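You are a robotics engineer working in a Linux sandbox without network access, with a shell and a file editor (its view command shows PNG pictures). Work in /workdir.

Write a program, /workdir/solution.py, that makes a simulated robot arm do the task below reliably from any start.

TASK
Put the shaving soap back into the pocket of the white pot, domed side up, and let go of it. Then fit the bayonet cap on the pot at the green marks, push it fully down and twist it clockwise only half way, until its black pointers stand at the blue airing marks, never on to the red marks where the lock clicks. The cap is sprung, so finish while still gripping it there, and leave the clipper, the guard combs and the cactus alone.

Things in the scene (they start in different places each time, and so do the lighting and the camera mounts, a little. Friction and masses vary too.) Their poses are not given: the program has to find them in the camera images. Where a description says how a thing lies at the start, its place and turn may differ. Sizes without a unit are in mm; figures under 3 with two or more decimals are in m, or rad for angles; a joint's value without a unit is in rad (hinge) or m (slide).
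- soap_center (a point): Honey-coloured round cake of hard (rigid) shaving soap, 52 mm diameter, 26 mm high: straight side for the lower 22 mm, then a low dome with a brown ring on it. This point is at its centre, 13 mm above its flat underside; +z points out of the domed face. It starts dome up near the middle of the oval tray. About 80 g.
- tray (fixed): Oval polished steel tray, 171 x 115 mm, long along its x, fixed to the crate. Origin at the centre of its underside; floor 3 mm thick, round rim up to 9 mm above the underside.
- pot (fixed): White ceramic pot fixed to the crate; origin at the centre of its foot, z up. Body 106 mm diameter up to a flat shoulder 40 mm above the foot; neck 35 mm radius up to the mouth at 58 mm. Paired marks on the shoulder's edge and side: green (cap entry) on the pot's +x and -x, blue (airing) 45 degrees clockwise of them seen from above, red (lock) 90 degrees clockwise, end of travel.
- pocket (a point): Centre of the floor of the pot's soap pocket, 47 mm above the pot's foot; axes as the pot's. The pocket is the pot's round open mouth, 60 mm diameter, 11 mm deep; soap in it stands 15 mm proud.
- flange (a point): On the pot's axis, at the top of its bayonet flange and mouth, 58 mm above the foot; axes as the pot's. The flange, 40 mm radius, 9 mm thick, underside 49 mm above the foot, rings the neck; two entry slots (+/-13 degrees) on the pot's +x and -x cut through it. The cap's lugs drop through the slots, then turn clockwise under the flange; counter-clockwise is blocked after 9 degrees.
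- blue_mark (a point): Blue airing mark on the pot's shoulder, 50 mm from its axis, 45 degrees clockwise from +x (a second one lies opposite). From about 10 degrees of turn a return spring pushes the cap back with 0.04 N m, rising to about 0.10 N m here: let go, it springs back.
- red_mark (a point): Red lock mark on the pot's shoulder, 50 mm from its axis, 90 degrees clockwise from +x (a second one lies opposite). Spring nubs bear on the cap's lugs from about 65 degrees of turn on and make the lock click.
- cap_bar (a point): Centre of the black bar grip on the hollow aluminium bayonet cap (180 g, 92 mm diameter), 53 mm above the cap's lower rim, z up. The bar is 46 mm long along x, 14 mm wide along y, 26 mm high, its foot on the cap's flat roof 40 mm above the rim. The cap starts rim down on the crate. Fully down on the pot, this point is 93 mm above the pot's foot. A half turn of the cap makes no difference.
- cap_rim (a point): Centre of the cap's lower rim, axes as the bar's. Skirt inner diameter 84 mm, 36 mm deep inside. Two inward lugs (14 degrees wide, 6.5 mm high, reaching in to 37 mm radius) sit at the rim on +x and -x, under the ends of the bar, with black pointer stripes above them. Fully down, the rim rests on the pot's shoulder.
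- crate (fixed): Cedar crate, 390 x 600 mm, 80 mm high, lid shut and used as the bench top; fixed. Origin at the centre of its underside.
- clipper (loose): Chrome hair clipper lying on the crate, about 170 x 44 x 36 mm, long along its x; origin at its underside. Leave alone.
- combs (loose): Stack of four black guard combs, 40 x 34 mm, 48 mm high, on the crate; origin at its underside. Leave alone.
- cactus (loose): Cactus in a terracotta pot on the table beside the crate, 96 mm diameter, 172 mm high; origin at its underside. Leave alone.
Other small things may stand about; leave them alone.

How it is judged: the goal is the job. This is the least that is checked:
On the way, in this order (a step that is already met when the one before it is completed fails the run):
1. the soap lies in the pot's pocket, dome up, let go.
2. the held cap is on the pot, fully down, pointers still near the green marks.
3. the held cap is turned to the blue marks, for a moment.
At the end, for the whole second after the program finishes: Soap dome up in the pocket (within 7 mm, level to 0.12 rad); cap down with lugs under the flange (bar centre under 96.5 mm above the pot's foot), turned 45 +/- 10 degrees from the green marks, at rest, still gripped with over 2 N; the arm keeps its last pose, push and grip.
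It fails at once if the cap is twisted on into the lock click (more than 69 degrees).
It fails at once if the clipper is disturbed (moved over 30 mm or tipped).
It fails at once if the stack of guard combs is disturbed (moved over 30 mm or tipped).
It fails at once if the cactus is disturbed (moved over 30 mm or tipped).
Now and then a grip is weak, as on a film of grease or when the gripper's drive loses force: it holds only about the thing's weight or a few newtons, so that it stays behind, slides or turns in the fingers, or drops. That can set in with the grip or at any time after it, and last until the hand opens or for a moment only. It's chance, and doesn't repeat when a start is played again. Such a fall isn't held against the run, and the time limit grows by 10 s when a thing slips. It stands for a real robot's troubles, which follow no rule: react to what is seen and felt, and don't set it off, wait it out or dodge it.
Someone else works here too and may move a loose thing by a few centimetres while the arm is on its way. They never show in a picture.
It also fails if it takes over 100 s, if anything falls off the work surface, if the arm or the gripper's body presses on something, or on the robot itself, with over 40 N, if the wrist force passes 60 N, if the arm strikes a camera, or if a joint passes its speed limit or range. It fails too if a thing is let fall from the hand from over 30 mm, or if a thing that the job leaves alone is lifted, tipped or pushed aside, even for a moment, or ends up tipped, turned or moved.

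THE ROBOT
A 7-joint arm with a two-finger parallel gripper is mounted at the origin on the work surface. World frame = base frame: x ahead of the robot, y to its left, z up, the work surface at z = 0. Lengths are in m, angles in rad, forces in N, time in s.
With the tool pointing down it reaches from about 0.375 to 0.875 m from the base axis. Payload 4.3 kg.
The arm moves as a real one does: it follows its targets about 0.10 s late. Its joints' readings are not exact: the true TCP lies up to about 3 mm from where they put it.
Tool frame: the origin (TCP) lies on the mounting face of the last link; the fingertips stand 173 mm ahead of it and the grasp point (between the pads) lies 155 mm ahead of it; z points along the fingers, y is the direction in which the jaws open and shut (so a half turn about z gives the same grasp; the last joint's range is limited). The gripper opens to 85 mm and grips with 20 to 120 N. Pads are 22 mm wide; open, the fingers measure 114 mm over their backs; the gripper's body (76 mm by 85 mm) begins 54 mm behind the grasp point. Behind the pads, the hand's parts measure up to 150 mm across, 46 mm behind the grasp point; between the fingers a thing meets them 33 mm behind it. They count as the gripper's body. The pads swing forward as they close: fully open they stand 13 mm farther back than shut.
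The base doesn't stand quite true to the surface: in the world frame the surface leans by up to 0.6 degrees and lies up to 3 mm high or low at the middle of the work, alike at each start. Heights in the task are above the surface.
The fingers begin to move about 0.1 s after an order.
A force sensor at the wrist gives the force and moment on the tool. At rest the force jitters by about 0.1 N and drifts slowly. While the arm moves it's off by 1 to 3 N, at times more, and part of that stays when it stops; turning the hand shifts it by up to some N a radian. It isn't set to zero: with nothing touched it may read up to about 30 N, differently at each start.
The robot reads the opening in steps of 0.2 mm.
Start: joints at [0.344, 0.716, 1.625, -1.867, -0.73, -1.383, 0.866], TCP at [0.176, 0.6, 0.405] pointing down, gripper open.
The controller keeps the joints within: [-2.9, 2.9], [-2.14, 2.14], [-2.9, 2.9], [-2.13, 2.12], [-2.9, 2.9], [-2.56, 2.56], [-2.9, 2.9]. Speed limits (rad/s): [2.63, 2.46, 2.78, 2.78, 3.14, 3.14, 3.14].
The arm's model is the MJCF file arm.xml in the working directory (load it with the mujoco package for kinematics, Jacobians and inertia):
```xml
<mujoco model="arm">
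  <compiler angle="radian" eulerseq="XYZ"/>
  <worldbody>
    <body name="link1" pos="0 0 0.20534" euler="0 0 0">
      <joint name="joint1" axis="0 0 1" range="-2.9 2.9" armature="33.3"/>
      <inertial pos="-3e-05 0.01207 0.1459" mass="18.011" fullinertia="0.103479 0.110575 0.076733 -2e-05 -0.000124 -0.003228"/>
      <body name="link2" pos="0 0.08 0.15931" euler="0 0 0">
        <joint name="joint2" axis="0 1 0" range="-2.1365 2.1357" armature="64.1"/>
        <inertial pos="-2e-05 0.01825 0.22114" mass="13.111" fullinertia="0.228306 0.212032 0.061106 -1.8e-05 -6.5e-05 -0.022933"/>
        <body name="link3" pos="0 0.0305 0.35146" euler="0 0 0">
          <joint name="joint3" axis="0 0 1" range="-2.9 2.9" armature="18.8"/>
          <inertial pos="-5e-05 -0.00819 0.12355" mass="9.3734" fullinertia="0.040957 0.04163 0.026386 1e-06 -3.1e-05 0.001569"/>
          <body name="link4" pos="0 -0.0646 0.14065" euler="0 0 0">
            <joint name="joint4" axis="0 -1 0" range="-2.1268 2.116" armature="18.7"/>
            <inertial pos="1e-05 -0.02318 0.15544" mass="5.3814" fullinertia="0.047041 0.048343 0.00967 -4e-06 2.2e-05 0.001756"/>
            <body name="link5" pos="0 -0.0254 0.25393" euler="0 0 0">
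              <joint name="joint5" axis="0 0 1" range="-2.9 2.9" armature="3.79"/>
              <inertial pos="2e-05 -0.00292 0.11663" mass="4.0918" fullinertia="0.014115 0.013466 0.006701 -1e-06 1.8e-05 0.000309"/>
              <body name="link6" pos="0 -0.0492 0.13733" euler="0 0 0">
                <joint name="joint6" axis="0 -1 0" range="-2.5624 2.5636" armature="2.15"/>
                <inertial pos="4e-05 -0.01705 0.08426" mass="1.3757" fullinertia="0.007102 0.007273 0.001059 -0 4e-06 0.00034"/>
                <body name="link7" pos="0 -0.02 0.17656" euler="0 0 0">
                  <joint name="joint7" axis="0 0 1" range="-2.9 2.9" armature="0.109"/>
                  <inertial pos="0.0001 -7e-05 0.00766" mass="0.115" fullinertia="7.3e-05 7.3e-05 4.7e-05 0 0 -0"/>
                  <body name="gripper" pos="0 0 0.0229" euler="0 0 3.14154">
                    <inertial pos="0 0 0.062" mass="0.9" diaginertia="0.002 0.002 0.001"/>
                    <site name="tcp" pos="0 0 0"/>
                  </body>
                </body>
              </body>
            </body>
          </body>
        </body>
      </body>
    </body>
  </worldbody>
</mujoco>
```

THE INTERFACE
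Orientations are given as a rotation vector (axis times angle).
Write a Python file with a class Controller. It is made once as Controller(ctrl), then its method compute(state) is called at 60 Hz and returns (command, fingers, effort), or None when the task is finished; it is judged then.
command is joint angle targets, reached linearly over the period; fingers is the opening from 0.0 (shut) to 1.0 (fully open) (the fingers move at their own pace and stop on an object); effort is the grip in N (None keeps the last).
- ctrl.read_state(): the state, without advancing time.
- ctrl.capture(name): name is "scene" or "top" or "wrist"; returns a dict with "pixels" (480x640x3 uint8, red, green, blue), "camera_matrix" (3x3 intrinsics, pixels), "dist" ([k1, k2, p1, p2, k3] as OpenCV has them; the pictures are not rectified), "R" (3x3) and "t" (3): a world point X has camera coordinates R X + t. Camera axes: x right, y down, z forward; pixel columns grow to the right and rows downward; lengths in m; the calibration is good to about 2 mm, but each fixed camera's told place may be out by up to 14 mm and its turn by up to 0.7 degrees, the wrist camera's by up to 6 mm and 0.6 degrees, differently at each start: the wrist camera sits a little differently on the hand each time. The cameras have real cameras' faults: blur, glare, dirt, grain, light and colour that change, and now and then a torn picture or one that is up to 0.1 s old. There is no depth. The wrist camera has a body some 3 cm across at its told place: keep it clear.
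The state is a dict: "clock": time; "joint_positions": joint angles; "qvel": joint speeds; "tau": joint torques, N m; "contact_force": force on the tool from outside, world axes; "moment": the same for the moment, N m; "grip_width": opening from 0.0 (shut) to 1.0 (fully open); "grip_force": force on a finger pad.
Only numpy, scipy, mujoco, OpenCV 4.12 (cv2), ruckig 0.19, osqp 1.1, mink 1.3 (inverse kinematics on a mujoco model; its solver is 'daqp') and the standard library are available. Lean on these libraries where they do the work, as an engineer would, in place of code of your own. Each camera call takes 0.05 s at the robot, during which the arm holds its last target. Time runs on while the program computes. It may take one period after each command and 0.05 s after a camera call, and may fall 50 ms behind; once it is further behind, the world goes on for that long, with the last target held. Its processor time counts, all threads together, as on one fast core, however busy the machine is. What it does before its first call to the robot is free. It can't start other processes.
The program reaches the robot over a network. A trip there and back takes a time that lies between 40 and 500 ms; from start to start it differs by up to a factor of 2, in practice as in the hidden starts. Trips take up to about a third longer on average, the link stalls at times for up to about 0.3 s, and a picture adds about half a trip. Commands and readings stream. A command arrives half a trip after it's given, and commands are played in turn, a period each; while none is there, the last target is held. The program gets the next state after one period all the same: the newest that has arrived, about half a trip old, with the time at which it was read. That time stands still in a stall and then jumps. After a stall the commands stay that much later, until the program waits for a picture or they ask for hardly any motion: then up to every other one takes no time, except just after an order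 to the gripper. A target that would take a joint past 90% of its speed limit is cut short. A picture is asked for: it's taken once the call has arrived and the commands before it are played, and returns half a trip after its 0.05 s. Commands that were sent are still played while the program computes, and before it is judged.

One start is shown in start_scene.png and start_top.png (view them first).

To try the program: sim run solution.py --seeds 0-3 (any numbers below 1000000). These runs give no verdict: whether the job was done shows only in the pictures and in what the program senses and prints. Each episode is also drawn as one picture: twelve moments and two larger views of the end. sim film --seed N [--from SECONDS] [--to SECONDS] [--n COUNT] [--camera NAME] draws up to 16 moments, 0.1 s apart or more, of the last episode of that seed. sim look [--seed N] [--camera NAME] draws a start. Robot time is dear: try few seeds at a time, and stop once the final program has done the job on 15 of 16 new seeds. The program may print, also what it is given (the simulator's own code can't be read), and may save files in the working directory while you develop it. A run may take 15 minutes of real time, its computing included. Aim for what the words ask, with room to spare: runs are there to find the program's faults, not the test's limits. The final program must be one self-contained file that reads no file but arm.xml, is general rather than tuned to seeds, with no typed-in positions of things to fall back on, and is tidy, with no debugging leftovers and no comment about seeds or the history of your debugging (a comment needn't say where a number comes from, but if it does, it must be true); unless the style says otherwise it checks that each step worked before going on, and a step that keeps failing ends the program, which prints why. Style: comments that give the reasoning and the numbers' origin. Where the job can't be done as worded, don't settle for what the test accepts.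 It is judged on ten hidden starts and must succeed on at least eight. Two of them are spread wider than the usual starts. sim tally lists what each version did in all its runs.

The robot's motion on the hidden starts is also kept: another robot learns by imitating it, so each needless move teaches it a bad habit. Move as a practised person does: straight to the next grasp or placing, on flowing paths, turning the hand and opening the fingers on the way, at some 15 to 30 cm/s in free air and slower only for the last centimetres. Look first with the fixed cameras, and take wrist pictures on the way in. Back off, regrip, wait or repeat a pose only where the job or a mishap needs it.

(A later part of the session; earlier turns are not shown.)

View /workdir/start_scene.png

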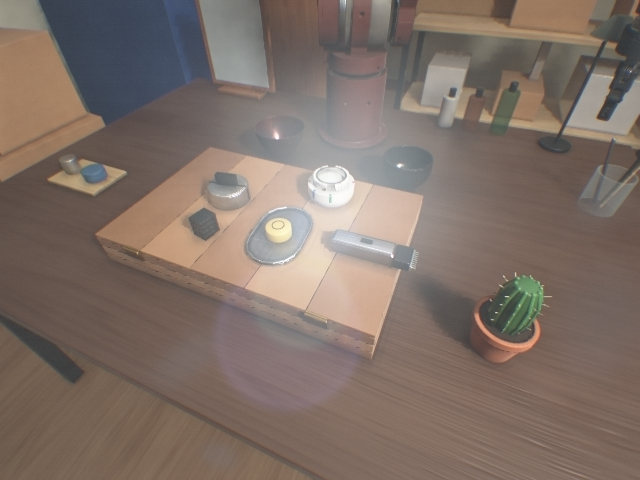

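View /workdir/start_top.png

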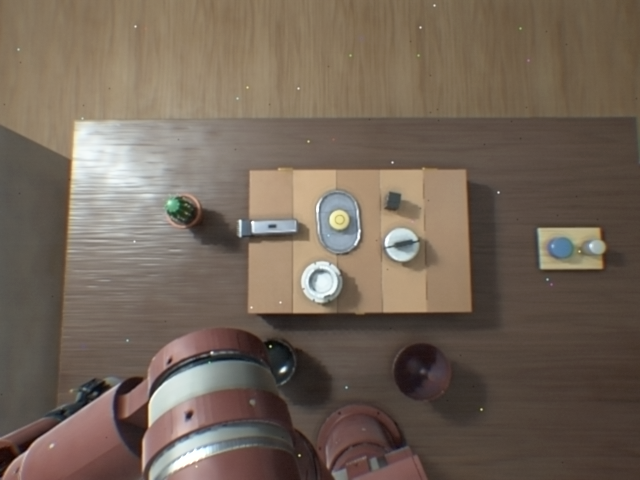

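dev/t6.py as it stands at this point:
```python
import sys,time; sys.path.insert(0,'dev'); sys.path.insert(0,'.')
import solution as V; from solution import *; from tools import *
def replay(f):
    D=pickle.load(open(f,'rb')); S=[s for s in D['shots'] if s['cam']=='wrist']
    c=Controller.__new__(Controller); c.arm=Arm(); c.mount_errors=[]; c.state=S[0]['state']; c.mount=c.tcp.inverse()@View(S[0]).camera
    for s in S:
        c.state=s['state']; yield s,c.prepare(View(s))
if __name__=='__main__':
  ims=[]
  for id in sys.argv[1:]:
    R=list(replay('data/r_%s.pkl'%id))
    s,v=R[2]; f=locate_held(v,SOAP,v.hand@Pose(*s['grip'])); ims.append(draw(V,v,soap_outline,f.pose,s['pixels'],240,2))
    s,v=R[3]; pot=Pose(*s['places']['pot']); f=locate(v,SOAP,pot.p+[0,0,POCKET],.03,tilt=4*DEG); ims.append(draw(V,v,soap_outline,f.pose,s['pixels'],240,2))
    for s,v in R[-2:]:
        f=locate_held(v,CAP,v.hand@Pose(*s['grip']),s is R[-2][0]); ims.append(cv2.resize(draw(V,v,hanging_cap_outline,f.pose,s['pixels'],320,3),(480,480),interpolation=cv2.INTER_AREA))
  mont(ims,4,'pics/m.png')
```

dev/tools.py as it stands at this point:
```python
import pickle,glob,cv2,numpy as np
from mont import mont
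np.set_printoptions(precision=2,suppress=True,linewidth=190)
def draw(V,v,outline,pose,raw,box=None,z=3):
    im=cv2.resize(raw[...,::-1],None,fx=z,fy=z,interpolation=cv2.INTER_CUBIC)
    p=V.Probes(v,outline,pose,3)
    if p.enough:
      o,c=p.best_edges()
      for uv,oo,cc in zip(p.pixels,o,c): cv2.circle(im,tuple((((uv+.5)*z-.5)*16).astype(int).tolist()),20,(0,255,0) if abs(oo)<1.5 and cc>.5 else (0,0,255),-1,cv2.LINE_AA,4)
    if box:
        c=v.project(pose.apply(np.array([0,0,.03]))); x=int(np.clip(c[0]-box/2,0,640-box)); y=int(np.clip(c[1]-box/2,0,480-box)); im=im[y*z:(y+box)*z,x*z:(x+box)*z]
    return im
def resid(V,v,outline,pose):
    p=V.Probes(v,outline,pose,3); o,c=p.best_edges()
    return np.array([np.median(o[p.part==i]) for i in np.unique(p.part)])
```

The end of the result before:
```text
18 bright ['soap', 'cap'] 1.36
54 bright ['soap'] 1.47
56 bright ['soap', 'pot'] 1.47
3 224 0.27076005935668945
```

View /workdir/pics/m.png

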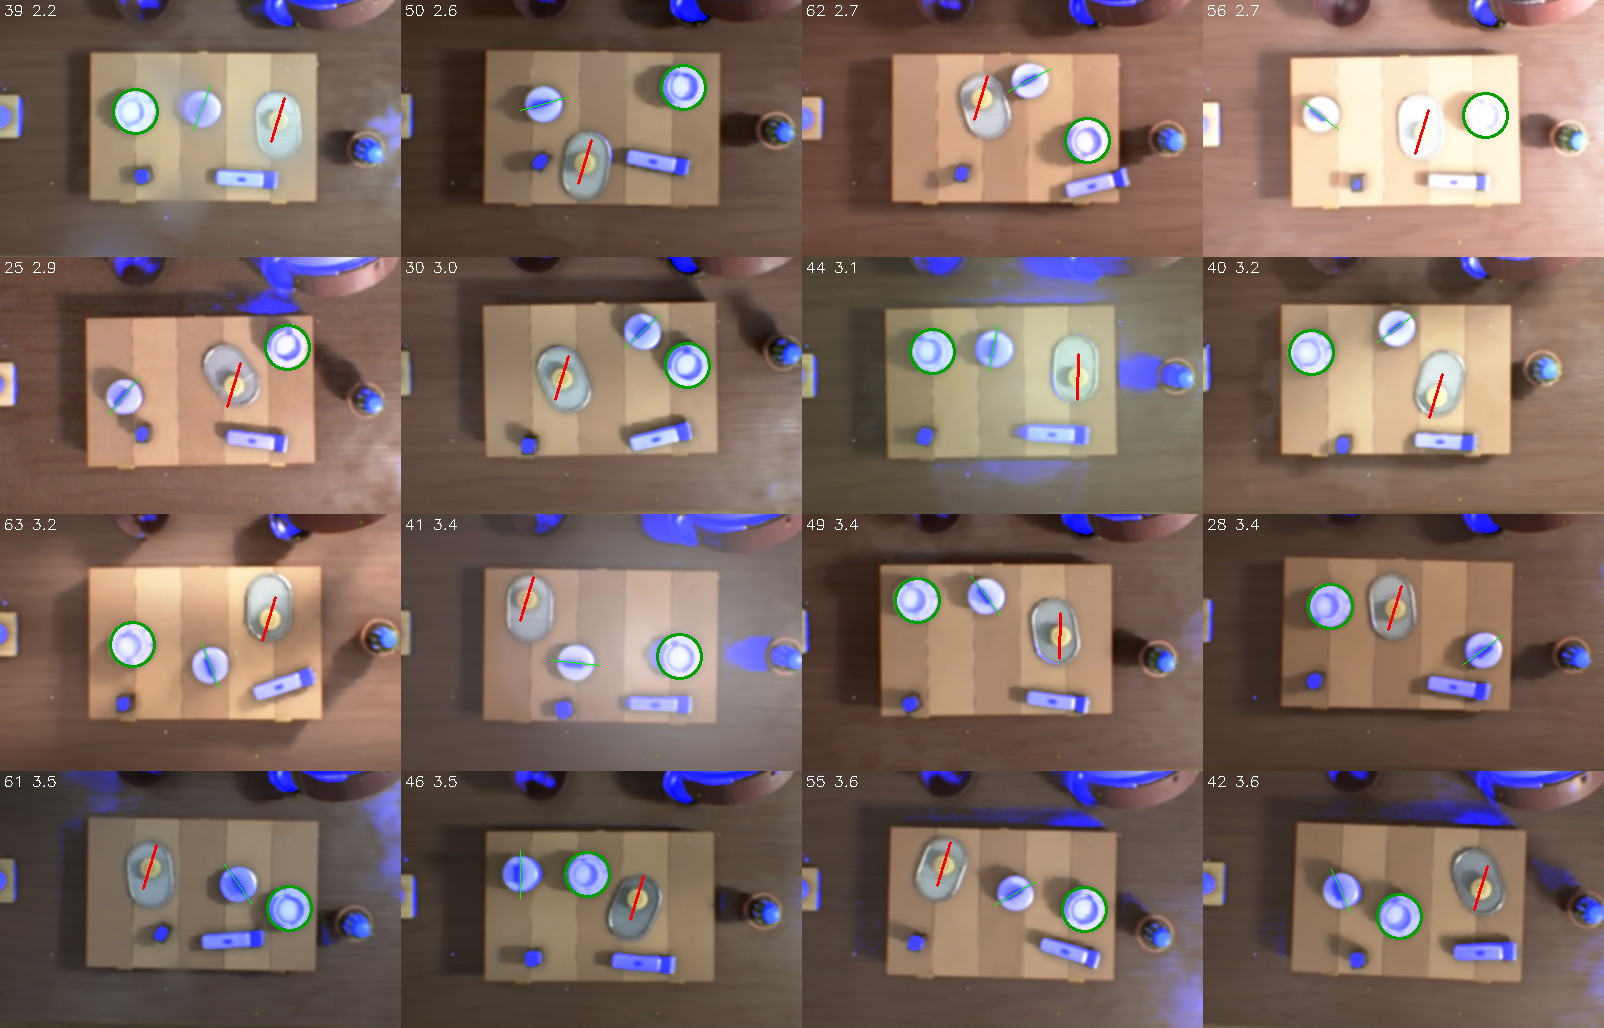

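```bash
cd /workdir; cat > dev/t9.py <<'E'
import sys; sys.path.insert(0,'dev')
from t6 import *
import collections
def smudge(img,rng):
    y,x=np.mgrid[:480,:640]; c=rng.uniform([150,100],[430,380]); m=(.9*np.exp(-((x-c[0])**2+(y-c[1])**2)/2/55**2))[...,None]
    return img*(1-m)+m*(cv2.GaussianBlur(img,(0,0),10)*.7+40)
def torn(img,rng):
    o=img.copy(); r=int(rng.uniform(120,380)); o[r:]=np.roll(o[r:],int(rng.choice([-1,1])*rng.uniform(6,25)),1); return o
def gain(img,g): return img*(g/np.percentile(img[...,1],60))
F=dict(none=lambda i,r:i,bright=lambda i,r:gain(i,235),dark=lambda i,r:gain(i,45)+r.normal(0,4,i.shape),blur=lambda i,r:cv2.GaussianBlur(i,(0,0),2.2),veil=lambda i,r:i*.45+130+r.normal(0,2,i.shape),smudge=smudge,torn=torn)
T=collections.defaultdict(list); rng=np.random.default_rng(0)
for f in sorted(glob.glob('data/r_*')):
    R=list(replay(f)); seen=set()
    for i,(s,v0) in enumerate(R[1:],1):
        pot=Pose(*s['places']['pot']); tag=s['held'] and 'held'+s['held'] or ('soap' if i==1 else 'cap' if apart(s['target'],s['places']['cap'][1])<.002 else 'pocket' if apart(s['target'],pot.p)<.002 else None)
        if i==len(R)-1: tag='end'
        if tag is None or tag in seen or (s['held'] and s['state']['grip_force']<5): continue
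        seen.add(tag); ref=None
        for nm,fn in F.items():
            v=View(dict(s,pixels=np.clip(fn(s['pixels'].astype(np.float32),rng),0,255).astype(np.uint8))); v.camera=v0.camera; v.hand=v0.hand; v.blocked=v0.blocked.copy(); o={}
            if tag in('soap','cap'):
                k=SOAP if tag=='soap' else CAP; o[tag]=locate(v,k,np.r_[s['places'][tag][1][:2],.083],.08)
                sh=np.arange(-7,8)*MM; o['pads']=fit(v,pad_outline,slide(v2:=(lambda w:(setattr(w,'blocked',w.blocked*0),w)[1])(v),pad_outline,v.hand,box(sh,sh,sh[1::2],[0],[0],[0])),[5*MM]*3+[FIXED]*3)
            elif tag=='pocket': o[tag]=locate(v,SOAP,pot.p+[0,0,POCKET],.03,tilt=4*DEG); v.block_thing(SOAP,o[tag].pose); o['pot_open']=locate(v,POT,pot.p,.03)
            elif tag=='end': o[tag]=locate_held(v,CAP,v.hand@Pose(*s['grip']),False)
            else:
                k=SOAP if tag=='heldsoap' else CAP; o[tag]=locate_held(v,k,v.hand@Pose(*s['grip'])); v.block_thing(k,o[tag].pose)
                o['pot_'+k.name]=locate(v,POT,np.r_[pot.p[:2],.082],.06) if k is SOAP else fit(v,pot_outline,pot,[.5*MM,.5*MM,.2*MM,FIXED,FIXED,.4*DEG])
            ref=ref or o
            for kk,r in o.items(): T[kk,nm].append((r.support,apart(r.pose.p,ref[kk].pose.p)*1e3,abs(r.pose.p[2]-ref[kk].pose.p[2])*1e3,abs(wrap(r.pose.yaw-ref[kk].pose.yaw,np.pi))/DEG,abs(r.pose.tilt-ref[kk].pose.tilt)/DEG))
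for k in sorted(T):
    a=np.array(T[k]); ok=a[:,0]>PASSABLE; cl=a[:,0]>CLEAR
    print('%-9s %-7s n%d clear%d pass%d minsup %.2f'%(*k,len(a),cl.sum(),ok.sum(),a[:,0].min()),'max err passable',a[ok,1:].max(0) if ok.any() else None,'clear',a[cl,1:].max(0) if cl.any() else None)
E
python dev/t9.py
```

```text
cap       blur    n4 clear3 pass4 minsup 0.64 max err passable [2.28 5.73 2.88 0.09] clear [0.88 0.47 0.44 0.02]
cap       bright  n4 clear2 pass3 minsup 0.42 max err passable [0.58 1.44 1.06 0.18] clear [0.16 0.15 1.06 0.18]
cap       dark    n4 clear1 pass4 minsup 0.50 max err passable [2.69 6.38 3.45 0.06] clear [0.27 1.09 0.22 0.06]
cap       none    n4 clear3 pass4 minsup 0.54 max err passable [0. 0. 0. 0.] clear [0. 0. 0. 0.]
cap       smudge  n4 clear3 pass4 minsup 0.56 max err passable [0.19 0.78 0.13 0.01] clear [0.19 0.26 0.13 0.01]
cap       torn    n4 clear2 pass3 minsup 0.36 max err passable [8.73 1.48 8.55 0.07] clear [8.73 1.48 0.66 0.07]
cap       veil    n4 clear2 pass4 minsup 0.55 max err passable [2.84 8.3  3.39 0.04] clear [0.32 0.94 0.1  0.04]
end       blur    n6 clear6 pass6 minsup 0.73 max err passable [0.26 0.67 0.27 0.  ] clear [0.26 0.67 0.27 0.  ]
end       bright  n6 clear3 pass6 minsup 0.50 max err passable [0.98 1.56 0.44 0.  ] clear [0.45 0.27 0.44 0.  ]
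end       dark    n6 clear4 pass6 minsup 0.54 max err passable [0.37 0.57 0.24 0.  ] clear [0.18 0.55 0.17 0.  ]
end       none    n6 clear6 pass6 minsup 0.74 max err passable [0. 0. 0. 0.] clear [0. 0. 0. 0.]
end       smudge  n6 clear6 pass6 minsup 0.74 max err passable [0.16 0.17 0.08 0.  ] clear [0.16 0.17 0.08 0.  ]
end       torn    n6 clear2 pass2 minsup 0.07 max err passable [2.45 0.32 0.05 0.  ] clear [2.45 0.32 0.05 0.  ]
end       veil    n6 clear4 pass6 minsup 0.62 max err passable [0.13 0.42 0.18 0.  ] clear [0.11 0.2  0.18 0.  ]
heldcap   blur    n5 clear3 pass5 minsup 0.68 max err passable [0.53 1.29 0.2  0.  ] clear [0.53 0.72 0.2  0.  ]
heldcap   bright  n5 clear3 pass5 minsup 0.66 max err passable [0.61 1.27 0.23 0.  ] clear [0.61 0.81 0.23 0.  ]
heldcap   dark    n5 clear3 pass4 minsup 0.46 max err passable [0.49 1.16 0.21 0.  ] clear [0.49 1.16 0.21 0.  ]
heldcap   none    n5 clear4 pass5 minsup 0.69 max err passable [0. 0. 0. 0.] clear [0. 0. 0. 0.]
heldcap   smudge  n5 clear5 pass5 minsup 0.71 max err passable [0.04 0.22 0.06 0.  ] clear [0.04 0.22 0.06 0.  ]
heldcap   torn    n5 clear3 pass5 minsup 0.60 max err passable [0.63 2.82 0.33 0.  ] clear [0.06 0.36 0.04 0.  ]
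heldcap   veil    n5 clear3 pass5 minsup 0.66 max err passable [0.31 0.85 0.11 0.  ] clear [0.31 0.85 0.11 0.  ]
heldsoap  blur    n5 clear5 pass5 minsup 0.71 max err passable [0.38 0.68 0.   0.  ] clear [0.38 0.68 0.   0.  ]
heldsoap  bright  n5 clear0 pass4 minsup 0.44 max err passable [1.2  1.14 0.   0.  ] clear None
heldsoap  dark    n5 clear2 pass5 minsup 0.50 max err passable [0.97 1.34 0.   0.  ] clear [0.27 0.38 0.   0.  ]
heldsoap  none    n5 clear5 pass5 minsup 0.81 max err passable [0. 0. 0. 0.] clear [0. 0. 0. 0.]
heldsoap  smudge  n5 clear5 pass5 minsup 0.79 max err passable [0.25 0.35 0.   0.  ] clear [0.25 0.35 0.   0.  ]
heldsoap  torn    n5 clear1 pass2 minsup 0.22 max err passable [1.7  1.13 0.   0.  ] clear [1.7  0.01 0.   0.  ]
heldsoap  veil    n5 clear3 pass5 minsup 0.61 max err passable [0.38 0.83 0.   0.  ] clear [0.11 0.17 0.   0.  ]
pads      blur    n10 clear10 pass10 minsup 0.73 max err passable [0.11 0.33 0.   0.  ] clear [0.11 0.33 0.   0.  ]
pads      bright  n10 clear10 pass10 minsup 0.96 max err passable [0.12 0.27 0.   0.  ] clear [0.12 0.27 0.   0.  ]
pads      dark    n10 clear8 pass10 minsup 0.67 max err passable [0.09 0.29 0.   0.  ] clear [0.09 0.18 0.   0.  ]
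pads      none    n10 clear10 pass10 minsup 0.90 max err passable [0. 0. 0. 0.] clear [0. 0. 0. 0.]
pads      smudge  n10 clear10 pass10 minsup 0.90 max err passable [0.02 0.06 0.   0.  ] clear [0.02 0.06 0.   0.  ]
pads      torn    n10 clear8 pass10 minsup 0.57 max err passable [7.54 4.99 0.   0.  ] clear [6.47 0.34 0.   0.  ]
pads      veil    n10 clear9 pass10 minsup 0.65 max err passable [0.1  0.22 0.   0.  ] clear [0.07 0.06 0.   0.  ]
pocket    blur    n5 clear5 pass5 minsup 0.85 max err passable [0.39 0.46 0.02 0.64] clear [0.39 0.46 0.02 0.64]
pocket    bright  n5 clear1 pass3 minsup 0.10 max err passable [1.16 4.94 0.15 4.28] clear [1.16 2.38 0.01 1.5 ]
pocket    dark    n5 clear2 pass5 minsup 0.56 max err passable [0.51 0.71 0.03 0.82] clear [0.12 0.39 0.03 0.8 ]
pocket    none    n5 clear5 pass5 minsup 0.88 max err passable [0. 0. 0. 0.] clear [0. 0. 0. 0.]
pocket    smudge  n5 clear5 pass5 minsup 0.80 max err passable [0.34 0.43 0.01 0.21] clear [0.34 0.43 0.01 0.21]
pocket    torn    n5 clear4 pass5 minsup 0.70 max err passable [6.91 2.46 0.02 1.6 ] clear [6.91 2.46 0.02 1.6 ]
pocket    veil    n5 clear5 pass5 minsup 0.72 max err passable [0.7  0.91 0.01 0.3 ] clear [0.7  0.91 0.01 0.3 ]
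pot_cap   blur    n5 clear5 pass5 minsup 0.88 max err passable [0.13 0.   0.05 0.  ] clear [0.13 0.   0.05 0.  ]
pot_cap   bright  n5 clear3 pass4 minsup 0.43 max err passable [0.68 0.02 0.29 0.  ] clear [0.68 0.01 0.29 0.  ]
pot_cap   dark    n5 clear5 pass5 minsup 0.82 max err passable [0.29 0.02 0.15 0.  ] clear [0.29 0.02 0.15 0.  ]
pot_cap   none    n5 clear5 pass5 minsup 0.95 max err passable [0. 0. 0. 0.] clear [0. 0. 0. 0.]
pot_cap   smudge  n5 clear5 pass5 minsup 0.93 max err passable [0.08 0.01 0.06 0.  ] clear [0.08 0.01 0.06 0.  ]
pot_cap   torn    n5 clear5 pass5 minsup 0.95 max err passable [0.02 0.   0.02 0.  ] clear [0.02 0.   0.02 0.  ]
pot_cap   veil    n5 clear5 pass5 minsup 0.93 max err passable [0.11 0.01 0.04 0.  ] clear [0.11 0.01 0.04 0.  ]
pot_open  blur    n5 clear5 pass5 minsup 0.92 max err passable [0.16 0.31 0.11 0.04] clear [0.16 0.31 0.11 0.04]
pot_open  bright  n5 clear5 pass5 minsup 0.75 max err passable [0.99 2.13 0.34 0.1 ] clear [0.99 2.13 0.34 0.1 ]
pot_open  dark    n5 clear5 pass5 minsup 0.79 max err passable [0.14 0.44 0.11 0.11] clear [0.14 0.44 0.11 0.11]
pot_open  none    n5 clear5 pass5 minsup 0.87 max err passable [0. 0. 0. 0.] clear [0. 0. 0. 0.]
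pot_open  smudge  n5 clear5 pass5 minsup 0.90 max err passable [0.07 0.1  0.06 0.01] clear [0.07 0.1  0.06 0.01]
pot_open  torn    n5 clear3 pass5 minsup 0.50 max err passable [5.9  0.56 5.98 0.13] clear [3.43 0.33 0.14 0.06]
pot_open  veil    n5 clear5 pass5 minsup 0.84 max err passable [0.15 0.33 0.04 0.06] clear [0.15 0.33 0.04 0.06]
pot_soap  blur    n5 clear5 pass5 minsup 0.86 max err passable [0.28 0.2  0.11 0.02] clear [0.28 0.2  0.11 0.02]
pot_soap  bright  n5 clear4 pass5 minsup 0.55 max err passable [1.53 2.12 1.21 0.07] clear [0.94 2.12 0.4  0.07]
pot_soap  dark    n5 clear5 pass5 minsup 0.74 max err passable [0.23 0.86 0.06 0.12] clear [0.23 0.86 0.06 0.12]
pot_soap  none    n5 clear5 pass5 minsup 0.87 max err passable [0. 0. 0. 0.] clear [0. 0. 0. 0.]
pot_soap  smudge  n5 clear5 pass5 minsup 0.85 max err passable [0.07 0.13 0.04 0.02] clear [0.07 0.13 0.04 0.02]
pot_soap  torn    n5 clear4 pass5 minsup 0.55 max err passable [7.8  0.5  2.74 0.02] clear [7.8  0.5  0.08 0.01]
pot_soap  veil    n5 clear5 pass5 minsup 0.86 max err passable [0.19 0.37 0.12 0.07] clear [0.19 0.37 0.12 0.07]
soap      blur    n6 clear6 pass6 minsup 0.79 max err passable [0.49 0.72 0.   0.05] clear [0.49 0.72 0.   0.05]
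soap      bright  n6 clear1 pass2 minsup 0.08 max err passable [1.87 3.02 0.   0.06] clear [1.87 3.02 0.   0.06]
soap      dark    n6 clear2 pass5 minsup 0.49 max err passable [0.8  1.65 0.   0.1 ] clear [0.21 0.32 0.   0.08]
soap      none    n6 clear6 pass6 minsup 0.86 max err passable [0. 0. 0. 0.] clear [0. 0. 0. 0.]
soap      smudge  n6 clear6 pass6 minsup 0.85 max err passable [0.44 0.45 0.   0.03] clear [0.44 0.45 0.   0.03]
soap      torn    n6 clear4 pass6 minsup 0.62 max err passable [8.67 0.63 0.   0.05] clear [8.57 0.63 0.   0.05]
soap      veil    n6 clear5 pass5 minsup 0.37 max err passable [0.6  1.16 0.   0.04] clear [0.6  1.16 0.   0.04]
```

```bash
cd /workdir; cat > dev/t10.py <<'E'
import sys; sys.path.insert(0,'dev')
from tools import *
rows=[]
def seam(img):
    g=cv2.blur(img.astype(np.float32).mean(2),(5,1)); gx=np.diff(g[:,::2],axis=1)
    d=np.abs(np.diff(gx,axis=0)).mean(1); e=np.abs(np.diff(g,axis=0)).mean(1)
    f=lambda d:d[2:-2]/(np.maximum(d[:-4],d[4:])+1e-3)
    return f(d).max(),f(d).argmax()+2,f(e).max(),f(e).argmax()+2
for f in glob.glob('data/[rp][_12]*.pkl'):
    for i,s in enumerate(pickle.load(open(f,'rb'))['shots']): rows.append((seam(s['pixels']),f,i,s['pixels'][...,::-1]))
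n=len(rows)
for f in glob.glob('data/look/*'): im=cv2.imread(f); rows.append((seam(im),f,0,im))
rows.sort(key=lambda r:-r[0][0]); print(n,len(rows))
for r in rows[:9]: print(np.array(r[0]),r[1:3])
print([np.array(r[0]) for r in sorted(rows,key=lambda r:-r[0][2])[:6]])
mont([r[3] for r in rows[:6]],3,'pics/m.png')
E
python dev/t10.py
```

View /workdir/pics/m.png

```text
94 185
[  1.79 268.     4.16 268.  ] ('data/look/top_54.png', 0)
[  1.74 393.     3.33 392.  ] ('data/look/wrist_26.png', 0)
[  1.71 236.     2.82 236.  ] ('data/look/top_40.png', 0)
[  1.67 366.     2.84 366.  ] ('data/look/wrist_21.png', 0)
[  1.66 178.     2.68 281.  ] ('data/look/top_34.png', 0)
[  1.66 141.     2.25 377.  ] ('data/look/wrist_19.png', 0)
[  1.66 364.     3.7  364.  ] ('data/look/wrist_27.png', 0)
[  1.65 155.     2.79 396.  ] ('data/r_227027.pkl', 1)
[  1.63 383.     3.17 383.  ] ('data/look/wrist_11.png', 0)
[array([  1.6 , 317.  ,   6.27, 317.  ]), array([  1.62, 172.  ,   6.07, 313.  ]), array([  1.62, 181.  ,   5.31, 320.  ]), array([  1.49, 179.  ,   4.64, 234.  ]), array([  1.52, 196.  ,   4.51, 180.  ]), array([  1.29, 313.  ,   4.49, 313.  ])]
```

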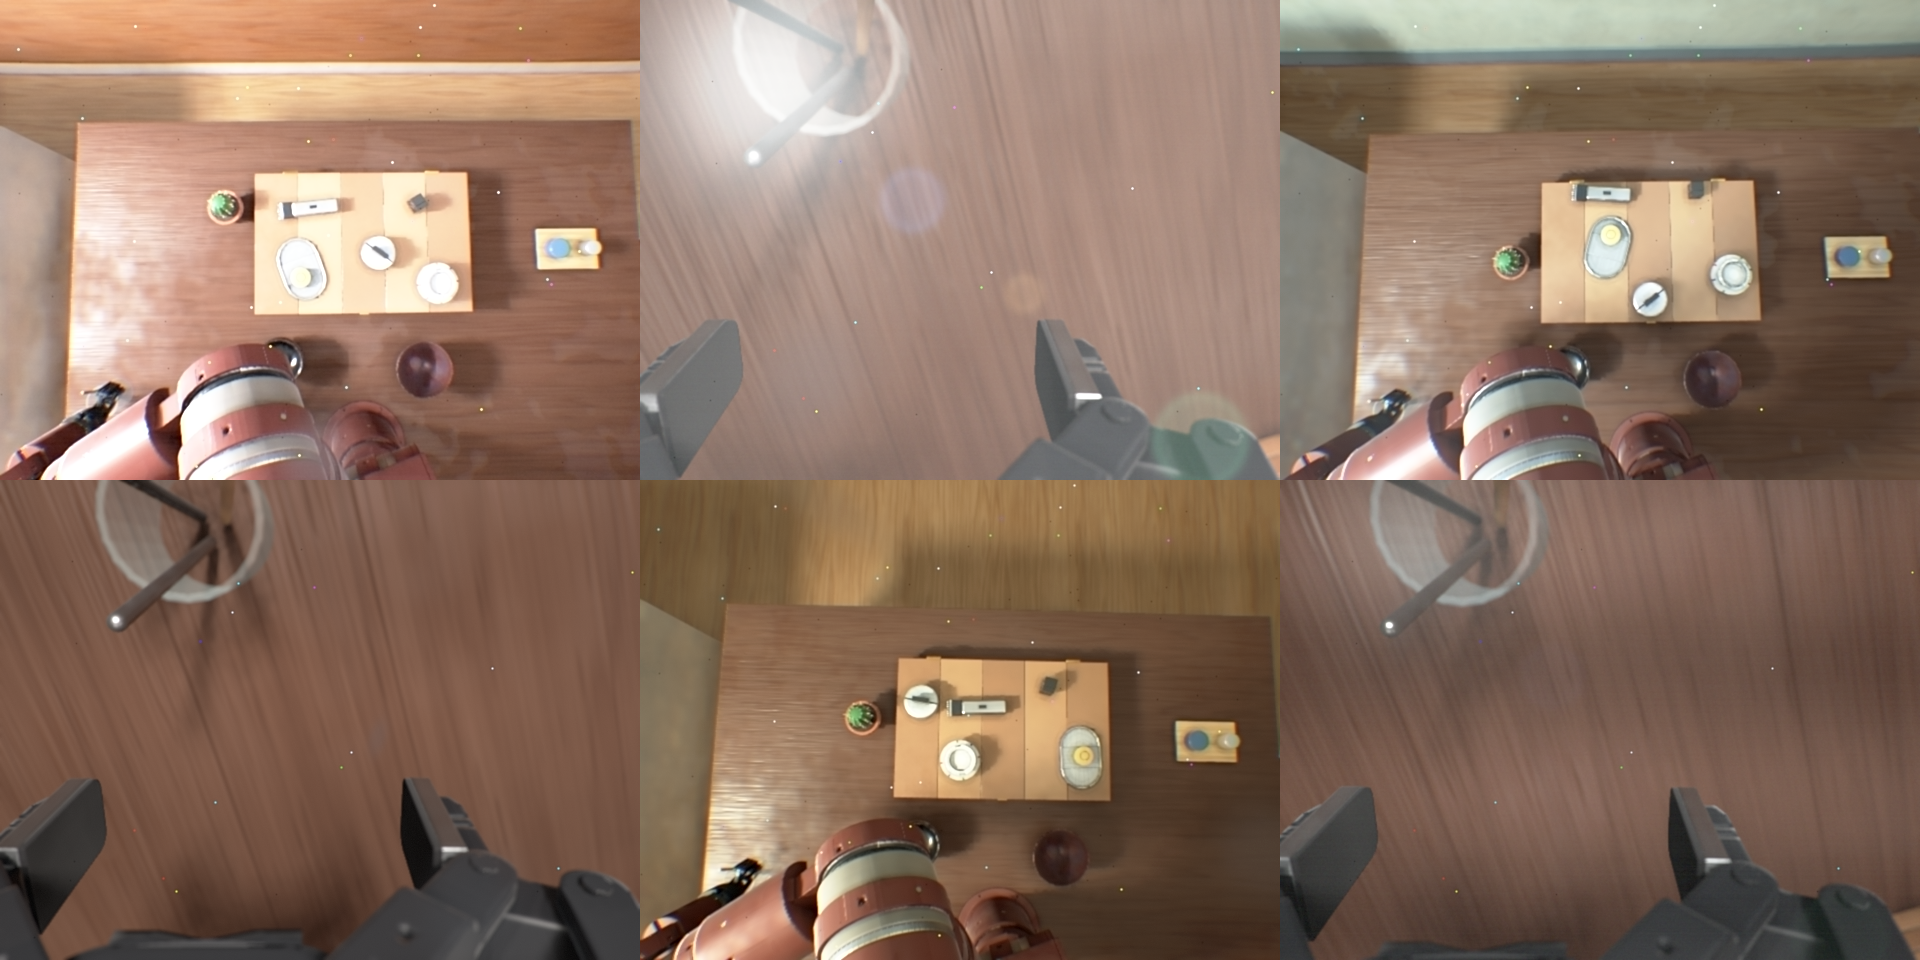

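```bash
cd /workdir; cat > dev/probe3.py <<'E'
import numpy as np, pickle
class Controller:
    def __init__(s,c):
        np.save('/workdir/data/many.npy',np.array([c.capture('wrist')['pixels'] for _ in range(130)]))
    def compute(s,st): return None
E
sim run dev/probe3.py --seeds 21; cat > dev/t11.py <<'E'
import sys; sys.path.insert(0,'dev')
from tools import *
A=np.load('data/many.npy'); G=np.array([cv2.GaussianBlur(a.astype(np.float32).mean(2),(0,0),1.5) for a in A]); G/=G.mean((1,2),keepdims=True); M=np.median(G,0)
e=np.abs(np.diff(G-M,axis=2)).mean(2).max(1)*1e3; o=np.argsort(-e); print(e[o[:10]],np.median(e),o[:10])
mont([A[i][...,::-1] for i in o[:3]]+[cv2.cvtColor(np.clip(128+500*(G[i]-M),0,255).astype(np.uint8),8) for i in o[:3]],3,'pics/m.png')
E
python dev/t11.py
```

View /workdir/pics/m.png

```text
seed 21: stopped at 69.08 s: the program stopped with an error, or used up its computing time (69.08 s)
  peaks (forces smoothed over 0.04 s; joint_speed as a share of its limit): {'wrist_N': 0.04, 'joint_speed': 0.0}
  printed:
    Traceback (most recent call last):
      File "/workdir/dev/probe3.py", line 4, in __init__
        np.save('/workdir/data/many.npy',np.array([c.capture('wrist')['pixels'] for _ in range(130)]))
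        ~~~~~~~^^^^^^^^^^^^^^^^^^^^^^^^^^^^^^^^^^^^^^^^^^^^^^^^^^^^^^^^^^^^^^^^^^^^^^^^^^^^^^^^^^^^^^^
    OSError: 119808000 requested and 67108736 written
1 run
Traceback (most recent call last):
  File "/workdir/dev/t11.py", line 3, in <module>
    A=np.load('data/many.npy'); G=np.array([cv2.GaussianBlur(a.astype(np.float32).mean(2),(0,0),1.5) for a in A]); G/=G.mean((1,2),keepdims=True); M=np.median(G,0)
ValueError: Failed to read all data for array. Expected (130, 480, 640, 3) = 119808000 elements, could only read 67108736 elements. (file seems not fully written?)
```

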